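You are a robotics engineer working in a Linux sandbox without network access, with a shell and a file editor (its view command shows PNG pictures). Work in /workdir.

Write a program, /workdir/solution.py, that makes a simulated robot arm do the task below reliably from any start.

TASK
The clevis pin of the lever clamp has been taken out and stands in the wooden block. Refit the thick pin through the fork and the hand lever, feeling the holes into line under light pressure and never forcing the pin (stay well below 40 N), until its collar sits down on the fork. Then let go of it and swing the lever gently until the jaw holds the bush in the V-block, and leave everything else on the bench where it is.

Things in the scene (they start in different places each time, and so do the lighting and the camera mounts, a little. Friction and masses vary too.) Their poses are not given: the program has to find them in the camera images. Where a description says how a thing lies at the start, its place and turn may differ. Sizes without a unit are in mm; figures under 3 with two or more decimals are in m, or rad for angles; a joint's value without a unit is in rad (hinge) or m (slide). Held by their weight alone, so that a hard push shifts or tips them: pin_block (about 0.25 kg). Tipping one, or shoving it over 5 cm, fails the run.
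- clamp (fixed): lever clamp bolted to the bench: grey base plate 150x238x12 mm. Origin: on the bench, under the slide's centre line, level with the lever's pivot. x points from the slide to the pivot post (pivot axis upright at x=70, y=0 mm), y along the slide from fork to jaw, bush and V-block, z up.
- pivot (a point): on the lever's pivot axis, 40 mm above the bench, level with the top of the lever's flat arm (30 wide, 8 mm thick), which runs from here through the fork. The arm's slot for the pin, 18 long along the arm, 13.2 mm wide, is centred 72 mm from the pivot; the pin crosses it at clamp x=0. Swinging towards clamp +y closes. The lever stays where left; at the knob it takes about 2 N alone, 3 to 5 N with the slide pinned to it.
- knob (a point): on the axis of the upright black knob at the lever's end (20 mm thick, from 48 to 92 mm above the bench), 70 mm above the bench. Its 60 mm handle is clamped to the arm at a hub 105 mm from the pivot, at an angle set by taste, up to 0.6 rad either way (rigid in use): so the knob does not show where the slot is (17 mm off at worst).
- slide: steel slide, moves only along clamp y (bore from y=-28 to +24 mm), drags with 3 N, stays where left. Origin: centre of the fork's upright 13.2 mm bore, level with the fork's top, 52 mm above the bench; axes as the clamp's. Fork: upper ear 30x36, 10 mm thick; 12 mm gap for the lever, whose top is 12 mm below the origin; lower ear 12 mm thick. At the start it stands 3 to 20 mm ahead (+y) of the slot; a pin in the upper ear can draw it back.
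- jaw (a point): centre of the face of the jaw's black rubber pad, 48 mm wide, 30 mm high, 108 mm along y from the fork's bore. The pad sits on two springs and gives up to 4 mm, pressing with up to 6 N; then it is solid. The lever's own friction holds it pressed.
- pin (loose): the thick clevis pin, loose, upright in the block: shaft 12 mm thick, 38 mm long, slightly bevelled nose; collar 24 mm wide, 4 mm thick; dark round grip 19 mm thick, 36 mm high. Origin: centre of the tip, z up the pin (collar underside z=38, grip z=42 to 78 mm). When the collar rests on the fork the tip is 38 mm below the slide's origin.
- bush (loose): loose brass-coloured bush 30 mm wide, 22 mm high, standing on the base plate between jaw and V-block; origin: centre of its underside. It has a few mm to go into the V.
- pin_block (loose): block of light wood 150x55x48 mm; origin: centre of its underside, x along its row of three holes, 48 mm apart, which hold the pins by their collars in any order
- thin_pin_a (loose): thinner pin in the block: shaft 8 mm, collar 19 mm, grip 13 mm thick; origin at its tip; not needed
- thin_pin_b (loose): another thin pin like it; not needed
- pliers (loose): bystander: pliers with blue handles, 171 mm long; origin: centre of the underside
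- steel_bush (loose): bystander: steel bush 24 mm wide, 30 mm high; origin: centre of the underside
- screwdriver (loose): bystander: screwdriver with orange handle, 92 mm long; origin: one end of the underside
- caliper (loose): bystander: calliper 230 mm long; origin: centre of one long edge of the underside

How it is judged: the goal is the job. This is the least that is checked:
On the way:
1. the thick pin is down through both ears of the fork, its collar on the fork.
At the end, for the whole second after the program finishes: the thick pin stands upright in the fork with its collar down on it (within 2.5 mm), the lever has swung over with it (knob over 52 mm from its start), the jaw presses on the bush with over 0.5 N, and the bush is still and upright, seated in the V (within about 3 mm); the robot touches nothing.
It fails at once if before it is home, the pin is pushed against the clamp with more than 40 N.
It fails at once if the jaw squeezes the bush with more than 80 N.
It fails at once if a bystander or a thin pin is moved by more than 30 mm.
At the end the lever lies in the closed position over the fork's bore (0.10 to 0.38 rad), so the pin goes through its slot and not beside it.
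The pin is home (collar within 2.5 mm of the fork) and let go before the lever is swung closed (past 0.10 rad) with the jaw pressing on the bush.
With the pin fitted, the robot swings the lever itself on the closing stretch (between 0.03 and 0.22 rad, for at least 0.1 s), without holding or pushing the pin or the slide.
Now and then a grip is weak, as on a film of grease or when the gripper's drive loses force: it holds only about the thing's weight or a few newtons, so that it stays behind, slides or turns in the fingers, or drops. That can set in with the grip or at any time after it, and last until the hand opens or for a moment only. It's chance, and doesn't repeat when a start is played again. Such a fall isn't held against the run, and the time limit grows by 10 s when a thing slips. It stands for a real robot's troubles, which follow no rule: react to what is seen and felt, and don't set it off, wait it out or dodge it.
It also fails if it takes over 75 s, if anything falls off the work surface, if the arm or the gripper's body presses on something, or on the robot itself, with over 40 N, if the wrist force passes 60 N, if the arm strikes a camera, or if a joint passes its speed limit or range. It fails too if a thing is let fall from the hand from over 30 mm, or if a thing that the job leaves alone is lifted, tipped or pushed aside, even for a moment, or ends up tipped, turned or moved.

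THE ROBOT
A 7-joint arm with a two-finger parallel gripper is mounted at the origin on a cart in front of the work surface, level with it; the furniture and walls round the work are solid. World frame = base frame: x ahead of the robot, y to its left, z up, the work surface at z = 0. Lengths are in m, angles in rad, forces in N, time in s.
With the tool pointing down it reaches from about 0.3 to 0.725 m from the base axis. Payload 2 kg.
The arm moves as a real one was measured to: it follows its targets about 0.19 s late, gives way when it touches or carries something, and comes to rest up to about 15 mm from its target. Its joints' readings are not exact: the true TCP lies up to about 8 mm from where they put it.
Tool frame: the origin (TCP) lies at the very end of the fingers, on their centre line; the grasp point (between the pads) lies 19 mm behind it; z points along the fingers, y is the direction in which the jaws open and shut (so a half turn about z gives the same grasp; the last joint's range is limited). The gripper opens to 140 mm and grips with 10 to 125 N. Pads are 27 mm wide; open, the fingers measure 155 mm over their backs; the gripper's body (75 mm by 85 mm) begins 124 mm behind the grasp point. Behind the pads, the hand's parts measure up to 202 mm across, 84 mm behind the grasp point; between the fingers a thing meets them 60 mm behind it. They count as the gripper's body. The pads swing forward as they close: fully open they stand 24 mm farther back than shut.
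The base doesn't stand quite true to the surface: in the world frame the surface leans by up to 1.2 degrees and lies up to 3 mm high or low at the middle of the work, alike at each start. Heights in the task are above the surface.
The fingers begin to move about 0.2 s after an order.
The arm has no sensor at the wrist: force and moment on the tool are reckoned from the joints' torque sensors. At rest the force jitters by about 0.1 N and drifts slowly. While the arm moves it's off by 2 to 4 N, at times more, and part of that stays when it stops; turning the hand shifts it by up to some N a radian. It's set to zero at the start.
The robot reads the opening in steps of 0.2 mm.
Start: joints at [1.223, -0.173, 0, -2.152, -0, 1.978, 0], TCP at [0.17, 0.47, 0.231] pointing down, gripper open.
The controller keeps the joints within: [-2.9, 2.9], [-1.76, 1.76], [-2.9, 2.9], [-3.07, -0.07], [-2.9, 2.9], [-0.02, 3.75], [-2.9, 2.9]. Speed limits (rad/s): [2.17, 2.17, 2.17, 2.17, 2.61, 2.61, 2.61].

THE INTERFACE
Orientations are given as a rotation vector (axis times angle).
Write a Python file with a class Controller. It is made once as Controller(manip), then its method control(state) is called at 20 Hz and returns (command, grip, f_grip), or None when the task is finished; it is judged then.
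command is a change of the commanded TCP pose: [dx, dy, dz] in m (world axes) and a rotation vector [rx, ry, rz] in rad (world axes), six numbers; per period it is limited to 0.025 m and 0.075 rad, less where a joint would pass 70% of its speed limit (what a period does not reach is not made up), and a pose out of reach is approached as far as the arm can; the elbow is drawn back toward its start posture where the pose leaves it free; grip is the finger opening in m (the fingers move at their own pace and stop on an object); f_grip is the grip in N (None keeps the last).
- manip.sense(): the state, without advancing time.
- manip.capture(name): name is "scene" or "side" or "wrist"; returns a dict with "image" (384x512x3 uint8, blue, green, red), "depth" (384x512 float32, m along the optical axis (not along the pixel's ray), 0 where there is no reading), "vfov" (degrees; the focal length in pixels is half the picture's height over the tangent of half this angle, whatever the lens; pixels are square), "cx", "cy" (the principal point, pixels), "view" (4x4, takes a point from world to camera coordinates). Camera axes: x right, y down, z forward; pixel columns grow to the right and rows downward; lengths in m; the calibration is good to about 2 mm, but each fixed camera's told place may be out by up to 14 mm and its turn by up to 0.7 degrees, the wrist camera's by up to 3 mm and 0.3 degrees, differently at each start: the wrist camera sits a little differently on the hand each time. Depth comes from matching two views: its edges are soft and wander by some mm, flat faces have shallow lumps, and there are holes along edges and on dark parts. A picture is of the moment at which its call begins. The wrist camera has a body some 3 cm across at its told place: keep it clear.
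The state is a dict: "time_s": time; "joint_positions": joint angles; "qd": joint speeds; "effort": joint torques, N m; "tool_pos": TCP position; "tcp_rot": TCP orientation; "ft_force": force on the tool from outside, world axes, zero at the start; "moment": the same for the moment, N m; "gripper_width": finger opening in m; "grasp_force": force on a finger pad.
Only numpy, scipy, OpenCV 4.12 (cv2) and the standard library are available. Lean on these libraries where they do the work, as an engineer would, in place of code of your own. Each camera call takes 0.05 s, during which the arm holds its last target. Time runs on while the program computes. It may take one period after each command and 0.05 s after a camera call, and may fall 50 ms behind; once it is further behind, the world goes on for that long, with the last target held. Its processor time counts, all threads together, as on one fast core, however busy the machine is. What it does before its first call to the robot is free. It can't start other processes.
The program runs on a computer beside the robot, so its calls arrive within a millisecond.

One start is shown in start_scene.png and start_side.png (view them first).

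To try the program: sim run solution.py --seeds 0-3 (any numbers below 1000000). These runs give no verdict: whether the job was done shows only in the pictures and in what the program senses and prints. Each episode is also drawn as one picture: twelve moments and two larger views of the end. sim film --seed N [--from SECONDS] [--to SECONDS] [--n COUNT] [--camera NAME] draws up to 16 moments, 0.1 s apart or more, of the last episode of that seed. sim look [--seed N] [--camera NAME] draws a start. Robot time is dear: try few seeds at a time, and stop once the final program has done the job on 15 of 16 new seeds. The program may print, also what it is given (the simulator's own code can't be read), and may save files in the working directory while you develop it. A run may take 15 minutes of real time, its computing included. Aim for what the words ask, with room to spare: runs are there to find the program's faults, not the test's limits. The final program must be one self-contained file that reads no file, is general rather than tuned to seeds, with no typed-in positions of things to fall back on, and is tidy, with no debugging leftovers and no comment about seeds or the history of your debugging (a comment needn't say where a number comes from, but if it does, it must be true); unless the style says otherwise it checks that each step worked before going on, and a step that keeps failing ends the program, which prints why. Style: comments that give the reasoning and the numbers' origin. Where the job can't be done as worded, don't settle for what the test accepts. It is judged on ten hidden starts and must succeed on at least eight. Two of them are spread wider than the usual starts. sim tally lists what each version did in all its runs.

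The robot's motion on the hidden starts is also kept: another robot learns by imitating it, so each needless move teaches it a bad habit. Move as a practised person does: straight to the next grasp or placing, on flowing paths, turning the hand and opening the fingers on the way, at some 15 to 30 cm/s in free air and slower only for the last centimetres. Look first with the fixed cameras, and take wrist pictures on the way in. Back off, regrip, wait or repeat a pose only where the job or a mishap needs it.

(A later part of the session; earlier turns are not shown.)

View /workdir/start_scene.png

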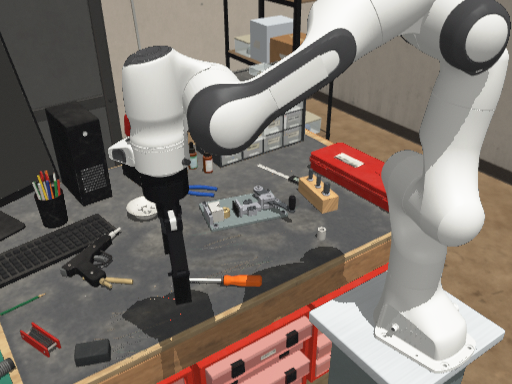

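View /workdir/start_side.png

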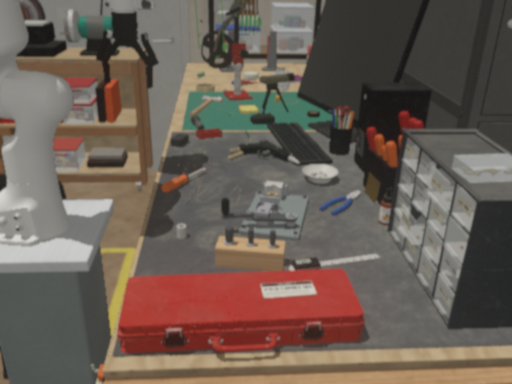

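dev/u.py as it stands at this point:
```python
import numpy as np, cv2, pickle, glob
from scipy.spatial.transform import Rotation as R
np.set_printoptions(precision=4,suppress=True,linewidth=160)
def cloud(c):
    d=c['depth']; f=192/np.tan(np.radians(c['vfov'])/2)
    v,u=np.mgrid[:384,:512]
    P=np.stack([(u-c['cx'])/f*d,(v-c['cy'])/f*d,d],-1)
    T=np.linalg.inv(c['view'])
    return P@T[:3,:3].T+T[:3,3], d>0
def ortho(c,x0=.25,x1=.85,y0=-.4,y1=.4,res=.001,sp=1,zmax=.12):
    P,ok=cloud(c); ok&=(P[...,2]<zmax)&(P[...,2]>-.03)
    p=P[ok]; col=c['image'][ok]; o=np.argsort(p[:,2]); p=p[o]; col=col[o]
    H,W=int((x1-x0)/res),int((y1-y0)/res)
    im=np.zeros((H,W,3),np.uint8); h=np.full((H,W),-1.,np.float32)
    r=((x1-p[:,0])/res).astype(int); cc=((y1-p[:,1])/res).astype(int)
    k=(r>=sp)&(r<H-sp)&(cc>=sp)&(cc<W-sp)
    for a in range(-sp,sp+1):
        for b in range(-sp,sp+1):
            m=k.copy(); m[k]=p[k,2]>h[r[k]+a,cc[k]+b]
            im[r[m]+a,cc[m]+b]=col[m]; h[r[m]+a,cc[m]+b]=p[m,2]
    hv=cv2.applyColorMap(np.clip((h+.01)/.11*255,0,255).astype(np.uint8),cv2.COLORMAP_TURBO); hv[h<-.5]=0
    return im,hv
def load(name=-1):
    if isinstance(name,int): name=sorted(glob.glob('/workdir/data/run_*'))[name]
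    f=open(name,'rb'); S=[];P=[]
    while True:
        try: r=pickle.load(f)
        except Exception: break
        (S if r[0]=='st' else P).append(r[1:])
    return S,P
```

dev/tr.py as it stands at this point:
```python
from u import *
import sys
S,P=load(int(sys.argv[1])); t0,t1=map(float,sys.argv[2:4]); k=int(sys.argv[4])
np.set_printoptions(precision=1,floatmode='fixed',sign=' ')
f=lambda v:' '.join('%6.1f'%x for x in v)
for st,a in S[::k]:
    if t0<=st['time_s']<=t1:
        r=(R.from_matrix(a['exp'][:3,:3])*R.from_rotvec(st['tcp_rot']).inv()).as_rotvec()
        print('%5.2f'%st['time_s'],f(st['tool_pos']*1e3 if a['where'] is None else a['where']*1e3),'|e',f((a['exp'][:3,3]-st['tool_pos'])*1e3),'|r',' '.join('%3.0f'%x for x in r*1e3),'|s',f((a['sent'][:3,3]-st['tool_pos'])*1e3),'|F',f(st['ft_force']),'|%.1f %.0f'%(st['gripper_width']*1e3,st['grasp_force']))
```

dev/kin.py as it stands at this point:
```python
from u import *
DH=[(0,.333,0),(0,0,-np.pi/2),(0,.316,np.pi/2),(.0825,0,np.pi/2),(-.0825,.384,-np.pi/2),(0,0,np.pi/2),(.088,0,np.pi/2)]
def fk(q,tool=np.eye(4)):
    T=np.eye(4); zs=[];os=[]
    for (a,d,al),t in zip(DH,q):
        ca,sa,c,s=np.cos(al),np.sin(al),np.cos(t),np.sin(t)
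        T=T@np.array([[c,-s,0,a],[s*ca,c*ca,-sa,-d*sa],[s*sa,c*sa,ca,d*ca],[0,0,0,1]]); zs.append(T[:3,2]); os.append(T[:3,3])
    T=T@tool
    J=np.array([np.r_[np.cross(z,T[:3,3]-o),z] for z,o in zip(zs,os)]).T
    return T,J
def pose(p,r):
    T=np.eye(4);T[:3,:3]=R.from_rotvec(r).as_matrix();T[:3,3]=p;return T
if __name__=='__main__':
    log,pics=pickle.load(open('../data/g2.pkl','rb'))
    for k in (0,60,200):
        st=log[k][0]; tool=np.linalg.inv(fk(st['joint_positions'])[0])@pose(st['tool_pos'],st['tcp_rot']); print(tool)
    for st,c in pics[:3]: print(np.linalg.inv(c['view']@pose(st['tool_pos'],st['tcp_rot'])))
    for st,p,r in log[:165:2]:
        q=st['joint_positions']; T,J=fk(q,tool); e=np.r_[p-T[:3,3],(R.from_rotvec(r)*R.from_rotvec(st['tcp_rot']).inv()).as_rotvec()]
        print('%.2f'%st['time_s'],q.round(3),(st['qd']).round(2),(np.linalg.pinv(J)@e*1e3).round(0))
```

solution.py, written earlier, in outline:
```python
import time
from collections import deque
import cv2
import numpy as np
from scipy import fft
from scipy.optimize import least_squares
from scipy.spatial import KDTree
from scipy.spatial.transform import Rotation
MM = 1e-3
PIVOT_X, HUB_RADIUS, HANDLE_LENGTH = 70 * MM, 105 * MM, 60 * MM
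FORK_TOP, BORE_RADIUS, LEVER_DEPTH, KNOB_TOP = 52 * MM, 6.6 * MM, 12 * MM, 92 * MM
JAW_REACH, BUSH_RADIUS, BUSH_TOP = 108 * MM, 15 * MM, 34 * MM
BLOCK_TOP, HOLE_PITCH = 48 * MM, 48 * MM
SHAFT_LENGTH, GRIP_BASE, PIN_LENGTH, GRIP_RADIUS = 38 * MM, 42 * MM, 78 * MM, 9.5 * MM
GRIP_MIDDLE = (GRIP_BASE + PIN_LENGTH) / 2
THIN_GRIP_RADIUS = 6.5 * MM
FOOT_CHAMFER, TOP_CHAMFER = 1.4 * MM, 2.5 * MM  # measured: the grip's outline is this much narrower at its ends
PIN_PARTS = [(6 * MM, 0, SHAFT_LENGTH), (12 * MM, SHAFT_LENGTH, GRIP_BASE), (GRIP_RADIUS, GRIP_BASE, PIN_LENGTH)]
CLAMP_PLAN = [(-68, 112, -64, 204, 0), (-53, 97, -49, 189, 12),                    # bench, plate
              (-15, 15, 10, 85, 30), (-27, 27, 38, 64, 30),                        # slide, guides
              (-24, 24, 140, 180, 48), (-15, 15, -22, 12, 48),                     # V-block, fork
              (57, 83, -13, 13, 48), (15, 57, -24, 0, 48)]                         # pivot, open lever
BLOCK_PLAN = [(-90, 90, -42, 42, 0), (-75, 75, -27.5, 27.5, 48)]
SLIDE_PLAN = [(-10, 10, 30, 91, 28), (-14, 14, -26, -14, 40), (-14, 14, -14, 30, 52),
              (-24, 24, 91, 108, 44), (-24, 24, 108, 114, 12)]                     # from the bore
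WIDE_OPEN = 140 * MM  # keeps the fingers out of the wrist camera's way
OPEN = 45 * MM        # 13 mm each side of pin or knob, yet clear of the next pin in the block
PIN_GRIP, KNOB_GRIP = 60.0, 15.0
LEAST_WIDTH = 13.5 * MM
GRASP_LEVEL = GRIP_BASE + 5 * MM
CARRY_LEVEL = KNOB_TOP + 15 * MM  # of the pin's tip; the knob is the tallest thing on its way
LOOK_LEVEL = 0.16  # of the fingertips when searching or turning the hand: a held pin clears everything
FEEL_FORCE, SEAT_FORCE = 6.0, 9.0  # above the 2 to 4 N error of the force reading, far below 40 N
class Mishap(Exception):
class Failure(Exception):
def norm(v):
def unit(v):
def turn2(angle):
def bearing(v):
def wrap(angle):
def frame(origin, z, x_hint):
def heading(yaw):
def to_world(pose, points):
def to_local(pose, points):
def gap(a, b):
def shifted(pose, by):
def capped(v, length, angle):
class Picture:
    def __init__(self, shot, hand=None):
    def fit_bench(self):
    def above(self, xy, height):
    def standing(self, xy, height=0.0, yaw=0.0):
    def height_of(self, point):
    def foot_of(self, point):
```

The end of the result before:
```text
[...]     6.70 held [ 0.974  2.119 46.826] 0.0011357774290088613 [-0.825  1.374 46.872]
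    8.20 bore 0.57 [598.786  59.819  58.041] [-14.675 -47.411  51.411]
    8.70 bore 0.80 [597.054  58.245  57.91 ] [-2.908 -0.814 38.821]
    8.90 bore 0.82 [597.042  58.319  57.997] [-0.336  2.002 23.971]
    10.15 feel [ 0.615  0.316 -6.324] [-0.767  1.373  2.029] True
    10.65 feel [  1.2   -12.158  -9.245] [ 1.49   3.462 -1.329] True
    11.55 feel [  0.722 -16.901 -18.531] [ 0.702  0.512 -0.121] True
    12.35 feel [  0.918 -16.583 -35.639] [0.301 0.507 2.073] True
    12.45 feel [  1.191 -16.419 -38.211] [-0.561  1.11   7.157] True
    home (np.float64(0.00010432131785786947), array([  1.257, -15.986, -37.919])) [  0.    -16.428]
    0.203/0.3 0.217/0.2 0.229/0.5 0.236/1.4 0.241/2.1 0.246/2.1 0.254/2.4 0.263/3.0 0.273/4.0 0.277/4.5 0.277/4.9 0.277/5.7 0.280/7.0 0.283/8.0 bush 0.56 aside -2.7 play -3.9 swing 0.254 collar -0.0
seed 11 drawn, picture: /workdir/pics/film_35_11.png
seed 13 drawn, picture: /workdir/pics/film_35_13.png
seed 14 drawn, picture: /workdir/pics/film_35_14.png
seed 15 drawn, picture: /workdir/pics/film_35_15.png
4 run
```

```bash
cd /workdir/dev; python - <<'E'
from u import *
ims=[]
for f in ('227063_edfa','227063_fc39','227065_ffc9','227063_02a8'):
    S,P=load('/workdir/data/run_%s.pkl'%f)
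    t=P[2][1]['time_s']; i=[s['time_s'] for s,a in S].index(t); print(t,(S[i+1][0]['tool_pos']-S[i-1][0]['tool_pos'])/(S[i+1][0]['time_s']-S[i-1][0]['time_s']))
    ims.append(cv2.resize(P[2][2]['image'][110:330,150:450],None,fx=2.5,fy=2.5,interpolation=cv2.INTER_CUBIC))
cv2.imwrite('../pics/a.png',np.vstack([np.hstack(ims[i:i+2]) for i in (0,2)]))
E
ls ../data/run* | cat -n | grep edfa; python tr.py 10 8 17 3
```

View /workdir/pics/a.png

```text
2.85 [ 0.0792 -0.2347 -0.0309]
2.8 [ 0.0722 -0.2471 -0.0417]
2.55 [ 0.1011 -0.2127 -0.0271]
2.6 [ 0.087  -0.2252 -0.0324]
    13	../data/run_227063_edfa.pkl
 8.00    0.2   -0.3   12.6 |e   -0.2    0.4   -2.1 |r  25   9  -2 |s    5.6   -1.0   -8.1 |F   -0.5    0.9   -0.1 |16.2 59
 8.15   -0.0   -0.1    8.6 |e    0.0    0.2   -0.6 |r  25   7  -2 |s    5.3   -1.8   -4.2 |F    0.7    2.8    0.1 |16.2 59
 8.30    0.0    0.3    4.5 |e   -0.2   -0.2    1.0 |r  25   6  -1 |s    4.2   -2.5   -1.4 |F    1.5    1.8    0.9 |16.2 59
 8.50   -0.1    0.2    2.8 |e    0.0   -0.2   -0.7 |r  25   7  -2 |s    5.0   -2.3   -5.5 |F    1.0    2.1    1.3 |16.2 59
 8.65   -0.1    0.2    0.6 |e    0.1   -0.2   -0.8 |r  25   8  -1 |s    5.9   -2.2   -3.7 |F    0.3    1.4    2.6 |16.2 59
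 8.80   -0.2    0.2   -2.3 |e    0.1   -0.2    0.3 |r  25   7  -1 |s    5.0   -2.2   -2.2 |F   -1.6    0.8    0.2 |16.2 59
 8.95    0.1    0.2   -3.2 |e   -0.2   -0.1   -0.9 |r  25   7  -1 |s    4.4   -1.8   -5.8 |F   -1.2    0.6    1.4 |16.2 59
 9.15    0.2    0.6   -5.8 |e    0.0    0.6   -1.4 |r  25  10  -1 |s    3.8   -4.9   -3.7 |F   -0.2   -1.1   -0.1 |16.2 59
 9.35    0.3    0.1   -9.7 |e   -0.7   -2.3    1.0 |r  25   7  -0 |s   -4.3  -16.8    5.6 |F    1.8    1.1   -3.8 |16.2 59
 9.50    0.9   -3.3   -9.7 |e   -1.7   -3.9    1.1 |r  26   8   3 |s   -6.6  -16.8    6.1 |F    2.1    4.1   -3.6 |16.2 59
 9.70    0.7  -10.4   -9.3 |e   -0.9   -0.7    0.8 |r  28   7   2 |s    0.0   -5.7   -3.6 |F    1.1    4.7   -1.4 |16.2 59
 9.85    1.1  -11.1  -10.1 |e   -1.2   -0.5   -1.3 |r  28  10   2 |s    0.8   -5.2   -7.0 |F   -0.8    4.1    0.9 |16.2 59
10.00    0.8  -11.0  -13.7 |e   -0.6   -0.2   -0.5 |r  27  14   2 |s    1.4   -4.7   -4.9 |F   -0.0    3.8    0.8 |16.2 59
10.15    0.6  -11.1  -15.7 |e   -0.4    0.1   -1.1 |r  27  12   2 |s    2.2   -4.5   -6.4 |F    0.7    3.8    0.0 |16.2 59
10.40    0.7  -11.0  -19.4 |e   -0.6    0.1   -1.7 |r  27  11   2 |s    2.9   -5.1   -9.5 |F    0.2    4.8    0.4 |16.2 59
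10.55    0.9  -11.0  -22.8 |e   -0.4    0.1   -1.7 |r  27  10   2 |s    2.6   -5.4  -10.2 |F   -0.1    4.3   -1.5 |16.2 59
10.70    0.9  -10.9  -28.4 |e   -0.1   -0.0   -0.4 |r  26   9   2 |s    2.6   -5.9   -7.6 |F    0.5    3.7   -0.3 |16.2 59
10.85    0.9  -10.9  -33.0 |e    0.0   -0.0   -0.2 |r  26   8   2 |s    2.4   -5.9   -6.4 |F    0.9    2.2    2.1 |16.2 59
11.10    0.9  -10.8  -37.4 |e    0.0   -0.0   -0.7 |r  26   8   2 |s    2.5   -5.9   -5.1 |F   -0.5    2.9    1.3 |16.2 59
11.25    1.0  -10.8  -38.2 |e   -0.1    0.0   -2.2 |r  26   9   2 |s    2.5   -5.8   -7.8 |F   -0.7    3.1    3.7 |16.2 59
11.40  553.0   63.8   62.0 |e    0.0    0.0    0.0 |r  26   8  -0 |s   -1.4   -5.9    2.0 |F   -0.9    3.0    4.8 |16.2 59
11.60  553.2   63.8   62.1 |e   -0.2    0.0   -0.1 |r  26   9  -0 |s   -2.1   -5.9    1.8 |F   -0.4    2.9    3.4 |16.2 59
11.75  553.2   62.8   62.0 |e   -0.2    1.0    0.0 |r  27   8   1 |s   -3.2   -1.9    2.4 |F    0.2    1.4    0.5 |38.5 0
11.95  553.3   61.0   61.9 |e   -0.8    2.8    0.2 |r  27   8   4 |s  -30.3    1.7   10.9 |F    0.2    1.2    0.5 |44.9 0
12.10  543.1   62.6   61.7 |e    0.9    0.9    1.3 |r  29   3  -1 |s  -50.0   -2.4   16.4 |F    3.2    1.1    0.5 |44.9 0
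12.25  520.0   62.1   65.9 |e    1.7    0.8   -0.6 |r  30   4  -6 |s  -52.1    0.3    9.3 |F    1.5    0.6   -0.5 |44.9 0
12.40  490.6   59.4   71.0 |e    1.9    2.6   -2.7 |r  31   7  -4 |s  -30.1    5.6    0.3 |F    0.3   -0.6    2.4 |44.9 0
12.55  467.9   59.9   71.4 |e    1.7    1.5   -0.7 |r  30   9  -5 |s   -6.4    3.3    1.0 |F   -1.6    2.4   -0.1 |44.9 0
12.70  459.7   60.2   70.4 |e    0.7    1.0    1.3 |r  30   6  -6 |s    0.5    3.1    4.6 |F    1.0    1.3    0.0 |44.9 0
12.85  459.7   60.2   70.4 |e    0.1    0.9    1.4 |r  30   6  -6 |s    0.8    3.6    5.6 |F    1.7    1.1    0.7 |44.9 0
13.00  459.7   60.5   70.6 |e   -0.0    0.6    1.2 |r  29   6  -5 |s    0.4    3.0    5.2 |F   -1.2    0.0    1.3 |19.0 18
13.15  459.7   60.5   70.6 |e    0.0    0.0    1.1 |r  29   6  -1 |s    0.9   12.9    4.7 |F   -0.2    0.8    0.6 |19.0 18
13.30  459.5   61.6   70.6 |e    0.1    2.8    1.2 |r  29   6   2 |s    2.4   30.3    3.1 |F    1.3   -0.3   -2.6 |19.0 18
13.45  459.8   71.4   70.6 |e    0.2    4.2    1.3 |r  29   7  -1 |s    4.0   34.2    2.9 |F    1.4   -1.2   -0.3 |19.0 18
13.60  461.4   86.8   70.6 |e   -0.1    2.7    1.4 |r  30   7   3 |s    5.5   32.4    2.9 |F    1.2   -1.0   -0.8 |19.0 18
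13.75  464.0  100.3   70.6 |e   -0.1    4.4    1.5 |r  30   4  -2 |s    5.9   29.8    3.1 |F    2.0   -0.9   -1.4 |19.0 18
13.90  467.7  113.3   70.5 |e   -0.9    2.7    1.7 |r  29   5   2 |s    2.4   16.6    3.8 |F    4.0   -0.3   -0.7 |19.0 18
14.05  469.8  119.2   70.5 |e   -1.1    3.0    1.7 |r  28   5  -1 |s    3.4   18.8    4.0 |F    1.6   -1.7   -0.1 |19.0 18
14.20  470.8  121.9   70.5 |e   -0.2    5.2    1.7 |r  28   5  -4 |s    4.2   20.1    3.9 |F    2.8   -0.4   -2.9 |19.0 18
14.35  473.0  127.4   70.5 |e   -0.6    4.2    1.8 |r  27   6  -2 |s    3.9   17.9    4.0 |F    0.4   -0.1   -1.3 |19.0 18
14.50  474.3  130.2   70.5 |e    0.2    5.7    1.8 |r  28   3  -3 |s    6.8   21.6    3.9 |F    0.1   -3.6   -1.0 |19.0 18
14.65  476.0  134.0   70.4 |e    0.6    6.2    1.9 |r  27   3  -3 |s    7.5   22.6    4.0 |F    0.9   -5.4   -0.5 |19.0 19
14.80  476.4  134.1   70.4 |e    2.4   10.3    1.8 |r  30  -2  -0 |s   14.7   31.9    3.6 |F   -0.9   -5.7   -1.0 |19.0 19
14.95  477.3  135.2   70.4 |e   -0.3   -0.3    0.0 |r  28   8   9 |s    0.6    0.4    2.5 |F   -3.6   -9.5    1.8 |19.0 20
15.10  476.8  133.5   70.2 |e    0.3    1.4    0.2 |r  29   6  -2 |s    3.6    5.4    2.5 |F   -2.0    1.5    3.5 |19.0 20
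15.25  476.7  133.0   70.2 |e    0.3    1.9    0.2 |r  25   4  -3 |s    0.9    3.4   14.7 |F    1.9    2.2   -0.9 |44.9 0
15.40  477.0  134.5   71.1 |e    0.1    0.4    0.5 |r  24   6  -3 |s    0.3    2.3   44.9 |F    1.9    1.3   -3.2 |44.9 0
15.55  480.8  135.7   86.2 |e   -3.6   -0.9    0.9 |r  23  16  -4 |s  -11.4    0.9   32.1 |F    1.0   -0.4   -0.5 |44.9 0
15.70  478.0  133.5  109.0 |e   -0.5    1.0    0.2 |r  26   6   3 |s   -5.4    2.7    6.2 |F    2.5    1.1    0.0 |44.9 0
15.85  477.0  134.4  115.0 |e    0.6    0.1    0.4 |r  26   8   1 |s    2.1    1.3    4.6 |F    2.7   -0.0   -1.1 |44.9 0
```

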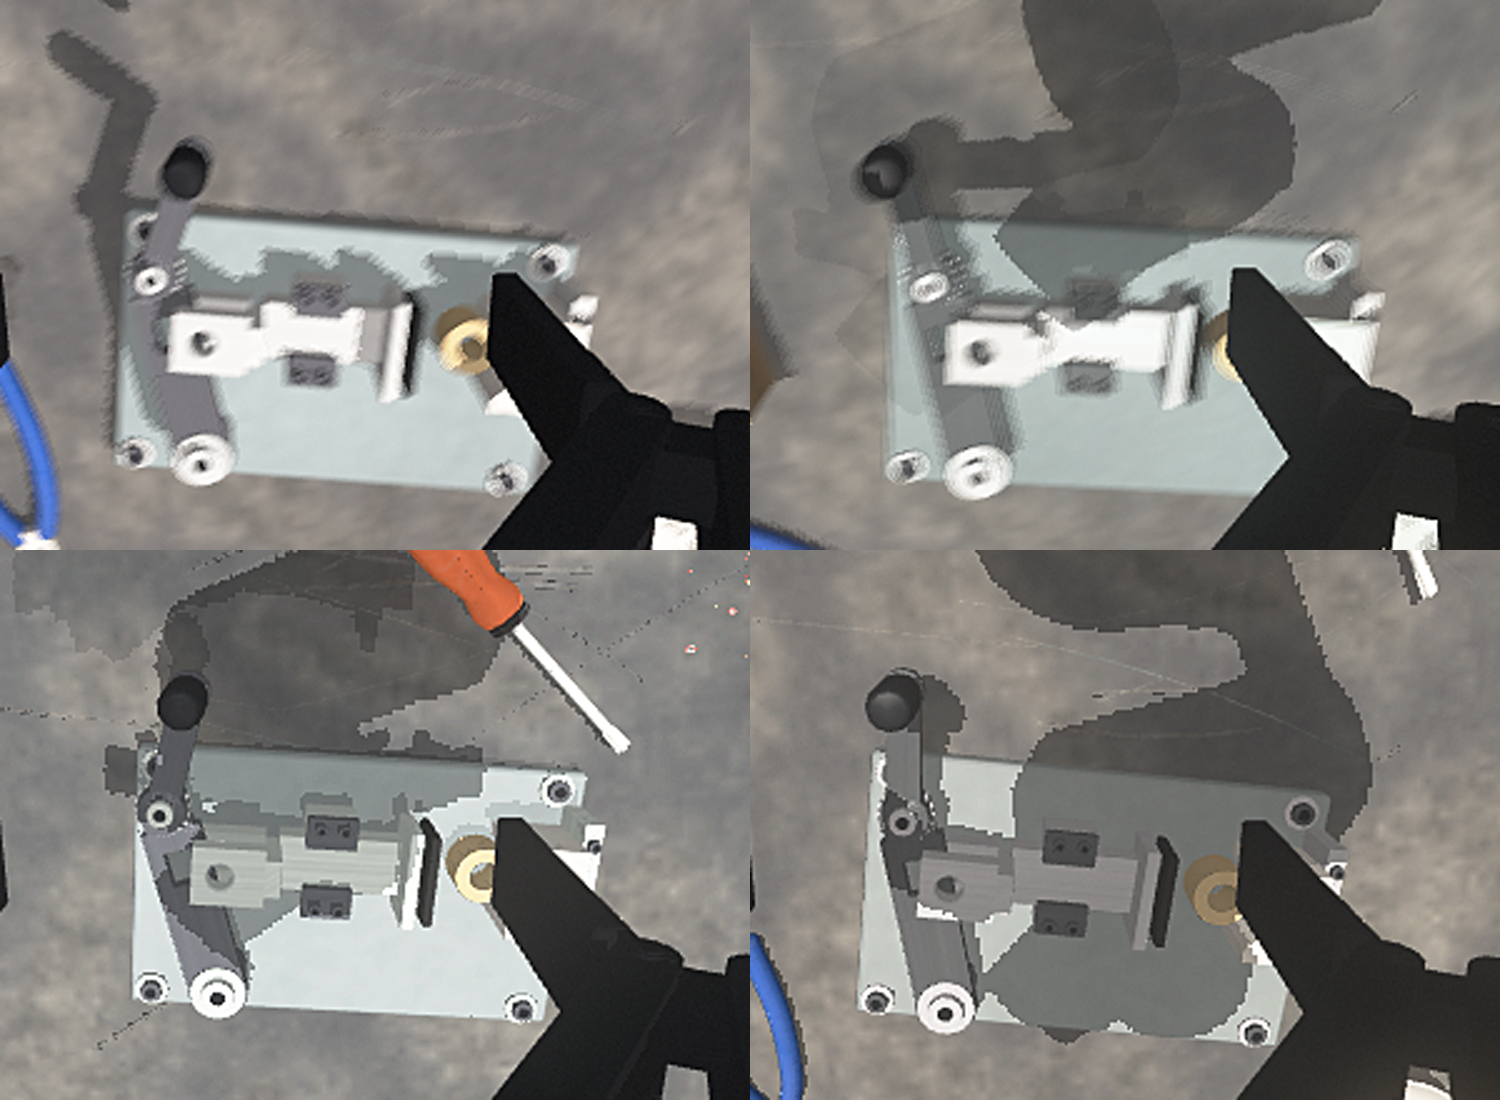

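```bash
cd /workdir/dev; python tr.py 12 8 17 3; cat > t17.py <<'E'
from u import *
import sys,time,io,contextlib; sys.path.insert(0,'..')
from solution import *
from kin import pose
np.set_printoptions(precision=1)
def run(g):
    try:
        while True: next(g)
    except StopIteration as e: return e.value
for f in sorted(glob.glob('../data/run*')):
    S,P=load(f); fx=[Picture(p[2]) for p in P[:2]]
    _,o,y=run(place_plan(CLAMP_PLAN, Picture.metal, fx, np.array([.51,0]),np.array([.22,.45]), np.arange(-np.pi, np.pi, 0.13), 8 * MM))
    n,st,c=P[2]; pic=Picture(c,pose(st['tool_pos'],st['tcp_rot']))
    score, o1, y1 = run(place_plan(CLAMP_PLAN, Picture.metal, [pic], o, .04, y + np.arange(-.3, .3, 0.05), 3 * MM))
    with contextlib.redirect_stdout(io.StringIO()): plate,ps=run(fit_turned(pic, PLATE_OUTLINE, o1, y1 + np.arange(-3, 4) * 0.016, 8 * MM))
    yaw=bearing(plate[:3,0]); ax=turn2(yaw)
    pv,s=fit_outline(pic, PIVOT_OUTLINE, pic.standing(plate[:2,3] + ax @ [PIVOT_X, 0]),6*MM)
    xy,h=pic.around(o1,.14); sp=[PIVOT_X,0]-(xy-o1)@ax
    a=sp[(abs(h-.04)<.0025)&(abs(sp[:,0]-.033)<.012)&(abs(sp[:,1])<.04)]
    b=sp[(abs(h-.055)<.0025)&(abs(norm(sp)-.105)<.008)]
    L=[fit_outline(pic,LEVER_OUTLINE,pic.standing(pv[:2,3],0,yaw+k),1*MM)[1] for k in np.arange(0,.5,.012)]
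    print(f[-9:],'plate-depth',(plate[:2,3]-o1)@ax*1e3,'%.3f'%(yaw-y1),'piv',(pv[:2,3]-o1)@ax*1e3,'%.2f spoke %.3f hub %.3f (%d) true %.3f %.2f'%(s,bearing(a.mean(0)),bearing(np.median(b,0)),len(b),np.argmax(L)*.012,max(L)))
E
OMP_NUM_THREADS=1 python t17.py
```

```text
 8.00    0.2   -0.7   11.1 |e   -0.0    0.8   -1.5 |r  12  11  -1 |s    5.6    0.4   -7.2 |F   -1.9    0.5   -0.1 |18.6 6
 8.15    0.3    0.2    6.4 |e   -0.4   -0.0    0.4 |r  12  11  -1 |s    4.0   -1.1   -2.2 |F    0.4    0.4    0.5 |18.6 6
 8.35   -0.3    0.1    2.9 |e    0.2   -0.1    0.4 |r  11   9  -1 |s    5.1   -1.1   -4.1 |F   -0.1   -0.7    0.7 |18.6 6
 8.50    0.1    0.2    2.1 |e   -0.2   -0.1   -1.3 |r  11  11  -1 |s    4.8   -1.4   -6.8 |F   -0.3   -0.3    0.3 |18.6 6
 8.65   -0.3   -0.0   -1.7 |e    0.3   -0.0   -0.0 |r  12  11  -1 |s    6.3   -0.9   -4.0 |F   -1.9    1.6   -1.0 |18.6 6
 8.80    0.4    0.1   -4.4 |e   -0.6    0.1   -0.1 |r  12  11  -1 |s    3.5   -0.5   -5.8 |F   -2.7    1.3    0.6 |18.6 6
 9.00   -0.3    0.0   -3.8 |e   -0.9    0.1   -3.0 |r  12  13  -1 |s    6.3   -0.5  -10.1 |F   -2.9    0.1    3.4 |18.7 7
 9.20    0.4    0.1  -15.6 |e   -0.3   -0.4   -0.2 |r  12  11  -1 |s   -6.0   -8.2    9.3 |F   -2.1   -0.2    2.3 |18.7 5
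 9.35    0.5   -0.2  -17.4 |e   -1.0   -2.8    3.6 |r  12  10  -1 |s  -10.5  -14.4   16.2 |F   -1.3    2.0    0.6 |18.6 6
 9.50    2.1   -2.7  -12.9 |e   -2.9   -3.6    2.6 |r  13  14   3 |s  -14.7  -14.7   10.0 |F   -2.1    3.6   -0.6 |18.6 8
 9.65    1.3   -3.7   -9.1 |e   -3.5   -4.1    0.2 |r  13  17   1 |s  -13.1  -14.5    4.4 |F    0.1    5.1    0.9 |15.6 63
 9.90    1.4   -7.2   -9.1 |e   -2.1   -1.8   -0.1 |r  13  16   2 |s   -7.0  -10.3   -2.1 |F   -2.4    5.7    3.3 |15.6 63
10.05    1.2   -7.4   -9.3 |e   -1.5   -1.7   -1.2 |r  13  16   1 |s   -5.3  -11.0   -4.8 |F   -2.2    6.3    3.1 |15.6 63
10.20    0.9   -7.6   -9.7 |e   -1.0   -1.5   -2.3 |r  13  15   1 |s   -4.2  -11.0   -6.6 |F   -0.4    5.2    4.3 |15.6 63
10.40    0.9   -8.2  -11.3 |e   -0.9   -0.9   -2.2 |r  13  15   2 |s   -4.9  -10.7   -5.4 |F    0.4    6.3    2.6 |15.6 63
10.55    0.8   -8.4  -12.3 |e   -0.8   -0.6   -2.3 |r  13  15   1 |s   -4.6  -10.6   -7.1 |F    0.6    6.5    3.2 |15.6 63
10.70    0.9   -8.4  -12.4 |e   -0.9   -0.6   -3.6 |r  13  15   1 |s   -4.7  -10.9   -9.7 |F    0.6    6.0    4.2 |15.6 63
10.85    1.0   -8.4  -12.5 |e   -1.0   -0.5   -4.9 |r  13  15   1 |s   -5.5  -11.5  -10.9 |F    0.1    5.8    5.8 |15.6 64
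11.00    1.0   -8.5  -12.5 |e   -1.1   -0.7   -5.6 |r  13  15   1 |s   -6.6  -13.0  -11.2 |F    0.1    5.9    6.8 |15.6 64
11.15    1.0   -8.6  -12.5 |e   -1.3   -1.1   -5.7 |r  13  15  -0 |s   -8.0  -14.7  -10.7 |F    0.0    6.4    6.8 |15.6 64
11.30    0.0   -9.2  -12.4 |e   -1.6   -1.2   -5.6 |r  13  15  -1 |s   -8.2  -15.4  -10.0 |F    0.6    6.1    7.3 |15.6 64
11.50    0.4  -10.6  -12.5 |e   -1.2   -1.1   -5.1 |r  13  15  -1 |s   -7.9  -15.8   -8.6 |F    0.2    5.4    7.3 |15.6 64
11.65    0.7  -11.5  -12.5 |e   -1.0   -1.1   -4.6 |r  13  15  -1 |s   -8.8  -15.1   -8.0 |F   -0.1    5.9    6.6 |15.6 64
11.80    0.9  -12.4  -12.5 |e   -0.9   -0.5   -4.3 |r  13  15   0 |s   -9.0  -12.5   -7.1 |F   -1.3    5.8    7.6 |15.6 64
11.95    0.9  -12.4  -12.5 |e   -0.7    0.1   -4.0 |r  13  15   0 |s   -9.4  -10.7   -5.8 |F   -1.0    5.7    7.8 |15.6 64
12.15    0.8  -12.5  -12.6 |e   -0.2    1.5   -3.2 |r  13  15   0 |s   -9.7   -7.1   -3.7 |F   -0.2    5.9    8.4 |15.6 64
12.30    0.4  -12.5  -12.5 |e    0.3    2.3   -2.4 |r  13  14   0 |s   -8.3   -4.5   -2.9 |F    0.8    4.7    5.8 |15.6 64
12.45    0.3  -12.4  -12.4 |e    0.7    2.9   -2.0 |r  13  13  -0 |s   -6.4   -2.0   -3.4 |F    1.1    3.4    5.1 |15.6 64
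12.65    0.2  -12.1  -12.4 |e    0.9    3.7   -2.3 |r  13  13  -1 |s   -3.9    2.4   -5.1 |F    0.7    1.9    4.4 |15.6 64
12.80    0.2  -11.8  -12.4 |e    1.2    4.3   -2.9 |r  13  13  -1 |s   -2.0    5.1   -6.6 |F    0.4    0.2    4.4 |15.6 64
12.95   -0.1  -10.8  -12.4 |e    1.4    4.0   -3.6 |r  13  13  -1 |s   -0.3    6.3   -8.1 |F   -0.7    0.7    4.2 |15.6 64
13.10    0.0  -10.5  -12.4 |e    1.4    4.6   -4.4 |r  15  13  -1 |s    0.0    8.6   -9.3 |F   -1.1    0.1    5.9 |15.6 64
13.30    0.1  -10.4  -12.4 |e    1.2    4.3   -5.0 |r  15  13  -1 |s   -0.9    8.1   -9.7 |F   -1.7   -0.3    6.5 |15.6 64
13.45    0.1  -10.4  -12.4 |e    0.9    3.3   -5.1 |r  15  13  -1 |s   -1.4    7.5   -9.7 |F   -1.7   -0.3    6.4 |15.6 64
13.60    0.1  -10.4  -12.4 |e    0.7    2.3   -5.1 |r  15  13  -1 |s   -1.9    6.7   -9.5 |F   -1.8   -0.3    6.5 |15.6 64
13.75    0.1  -10.4  -12.4 |e    0.4    1.4   -5.0 |r  15  13  -1 |s   -2.4    5.7   -9.3 |F   -1.6   -0.4    6.3 |15.6 64
13.95    0.1  -10.4  -12.4 |e    0.1    0.2   -4.9 |r  15  13  -1 |s   -3.4    3.2   -9.1 |F   -1.6   -0.3    6.3 |15.6 64
14.10    0.1  -10.5  -12.4 |e   -0.2   -0.6   -4.8 |r  15  13  -1 |s   -4.2    1.7   -9.1 |F   -1.4    0.4    6.4 |15.6 64
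14.25    0.1  -10.6  -12.4 |e   -0.4   -1.4   -4.8 |r  15  13  -1 |s   -5.1   -0.4   -8.9 |F   -1.2    1.3    6.5 |15.6 64
14.40    0.2  -10.7  -12.4 |e   -0.7   -2.0   -4.7 |r  15  13  -0 |s   -6.2   -2.8   -8.8 |F   -1.5    2.1    6.2 |15.6 64
14.60    0.2  -11.0  -12.4 |e   -1.1   -3.0   -4.7 |r  15  13   0 |s   -7.8   -6.7   -8.6 |F   -1.1    2.8    6.1 |15.6 64
14.75    0.5  -11.9  -12.4 |e   -1.4   -3.0   -4.7 |r  15  13  -1 |s   -9.0   -6.6   -8.2 |F   -0.1    3.2    6.3 |15.6 64
14.90    0.6  -12.3  -12.5 |e   -1.6   -3.3   -4.6 |r  12  13   0 |s   -9.4   -9.6   -7.8 |F   -0.4    4.9    7.0 |15.6 64
15.05    0.6  -12.3  -12.5 |e   -1.6   -3.3   -4.4 |r  12  13   0 |s   -9.4   -9.3   -7.4 |F   -0.6    4.9    6.9 |15.6 64
15.25    0.6  -12.3  -12.5 |e   -1.2   -2.0   -4.0 |r  12  13   0 |s   -9.1   -7.5   -6.6 |F   -0.4    5.0    6.9 |15.6 64
15.40    0.6  -12.3  -12.5 |e   -0.8   -0.9   -3.7 |r  12  13   0 |s   -8.9   -6.1   -5.8 |F   -0.2    5.0    7.2 |15.6 64
15.55    0.5  -12.4  -12.5 |e   -0.5    0.0   -3.3 |r  12  12   0 |s   -8.7   -4.3   -5.0 |F   -0.1    5.1    7.1 |15.6 64
15.70    0.3  -12.3  -12.5 |e   -0.1    0.8   -2.9 |r  12  12   0 |s   -7.9   -2.4   -4.2 |F    0.7    4.3    6.6 |15.6 64
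15.90    0.1  -12.2  -12.4 |e    0.5    2.0   -2.5 |r  12  11  -0 |s   -5.7    1.1   -4.1 |F    0.9    2.3    5.6 |15.6 64
16.05   -0.5  -11.8  -12.4 |e    1.1    2.4   -2.4 |r  12  10  -1 |s   -2.9    3.0   -5.2 |F    0.2    1.5    4.7 |15.6 64
16.20   -0.5  -11.3  -12.4 |e    1.2    2.7   -2.8 |r  12  10  -1 |s   -1.7    5.2   -6.3 |F    0.1    0.6    5.3 |15.6 64
16.35   -0.3  -10.8  -12.4 |e    1.2    3.1   -3.4 |r  14  10  -1 |s   -1.1    8.5   -7.0 |F    0.3   -0.2    6.1 |15.6 64
16.55   -0.2  -10.5  -12.4 |e    1.4    4.2   -3.9 |r  15  10  -0 |s    0.1   13.7   -7.7 |F   -0.6   -1.1    5.8 |15.6 64
16.70   -0.0   -9.9  -12.4 |e    1.3    4.6   -4.2 |r  16   9   0 |s    0.2   16.5   -8.0 |F   -1.3   -2.5    7.0 |15.6 64
16.85  582.8   17.6   94.6 |e    0.0    0.0    0.0 |r  13  11  -0 |s   -8.1    4.4    1.7 |F   -2.2   -1.7    6.0 |15.6 64
24201.pkl plate-depth [-1.8 -1.4] -0.000 piv [68.8 -1.4] 0.91 spoke 0.315 hub 0.283 (39) true 0.276 0.66
25264.pkl plate-depth [-2.1 -1.1] -0.000 piv [68.8 -0.9] 0.92 spoke 0.303 hub 0.285 (36) true 0.288 0.70
25447.pkl plate-depth [-1.3 -0.9] -0.016 piv [68.3 -0.7] 0.80 spoke 0.302 hub 0.276 (47) true 0.276 0.84
_b011.pkl plate-depth [-1.7 -5.5] 0.048 piv [69.3 -5.3] 0.88 spoke 0.435 hub 0.349 (40) true 0.312 0.73
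_3582.pkl plate-depth [-1.4 -1.7] -0.016 piv [69.6 -1. ] 0.90 spoke 0.225 hub 0.199 (49) true 0.180 0.70
_c100.pkl plate-depth [-2.7 -1. ] -0.000 piv [68.  -0.8] 0.92 spoke 0.262 hub 0.262 (31) true 0.252 0.86
_f735.pkl plate-depth [ 0.7 -3.1] 0.032 piv [70.5 -3.8] 0.86 spoke 0.342 hub 0.275 (29) true 0.240 0.78
_4a23.pkl plate-depth [ 3.4 -5.6] -0.000 piv [73.4 -5.6] 0.00 spoke 0.337 hub 0.299 (20) true 0.300 0.46
_a516.pkl plate-depth [-1.4 -1.9] 0.000 piv [69.6 -1. ] 0.87 spoke 0.319 hub 0.288 (39) true 0.288 0.74
_fcd5.pkl plate-depth [-1.1 -2.1] -0.000 piv [69.7 -2. ] 0.82 spoke 0.202 hub 0.188 (39) true 0.180 0.76
_fd1a.pkl plate-depth [-0.7 -2.5] -0.016 piv [70.4 -1.7] 0.90 spoke 0.238 hub 0.208 (43) true 0.180 0.70
_02a8.pkl plate-depth [-3.2 -0.5] -0.000 piv [68.6 -0.7] 0.87 spoke 0.265 hub 0.278 (43) true 0.276 0.70
_edfa.pkl plate-depth [-1.4 -3.8] -0.016 piv [70.6 -4. ] 0.49 spoke 0.267 hub 0.297 (61) true 0.300 0.54
_fc39.pkl plate-depth [-0.  -4.6] -0.016 piv [71.8 -5.8] 0.47 spoke 0.246 hub 0.264 (51) true 0.264 0.44
_ffc9.pkl plate-depth [-3.7 -2.2] -0.000 piv [68.1 -2.2] 0.86 spoke 0.350 hub 0.315 (33) true 0.312 0.74
```

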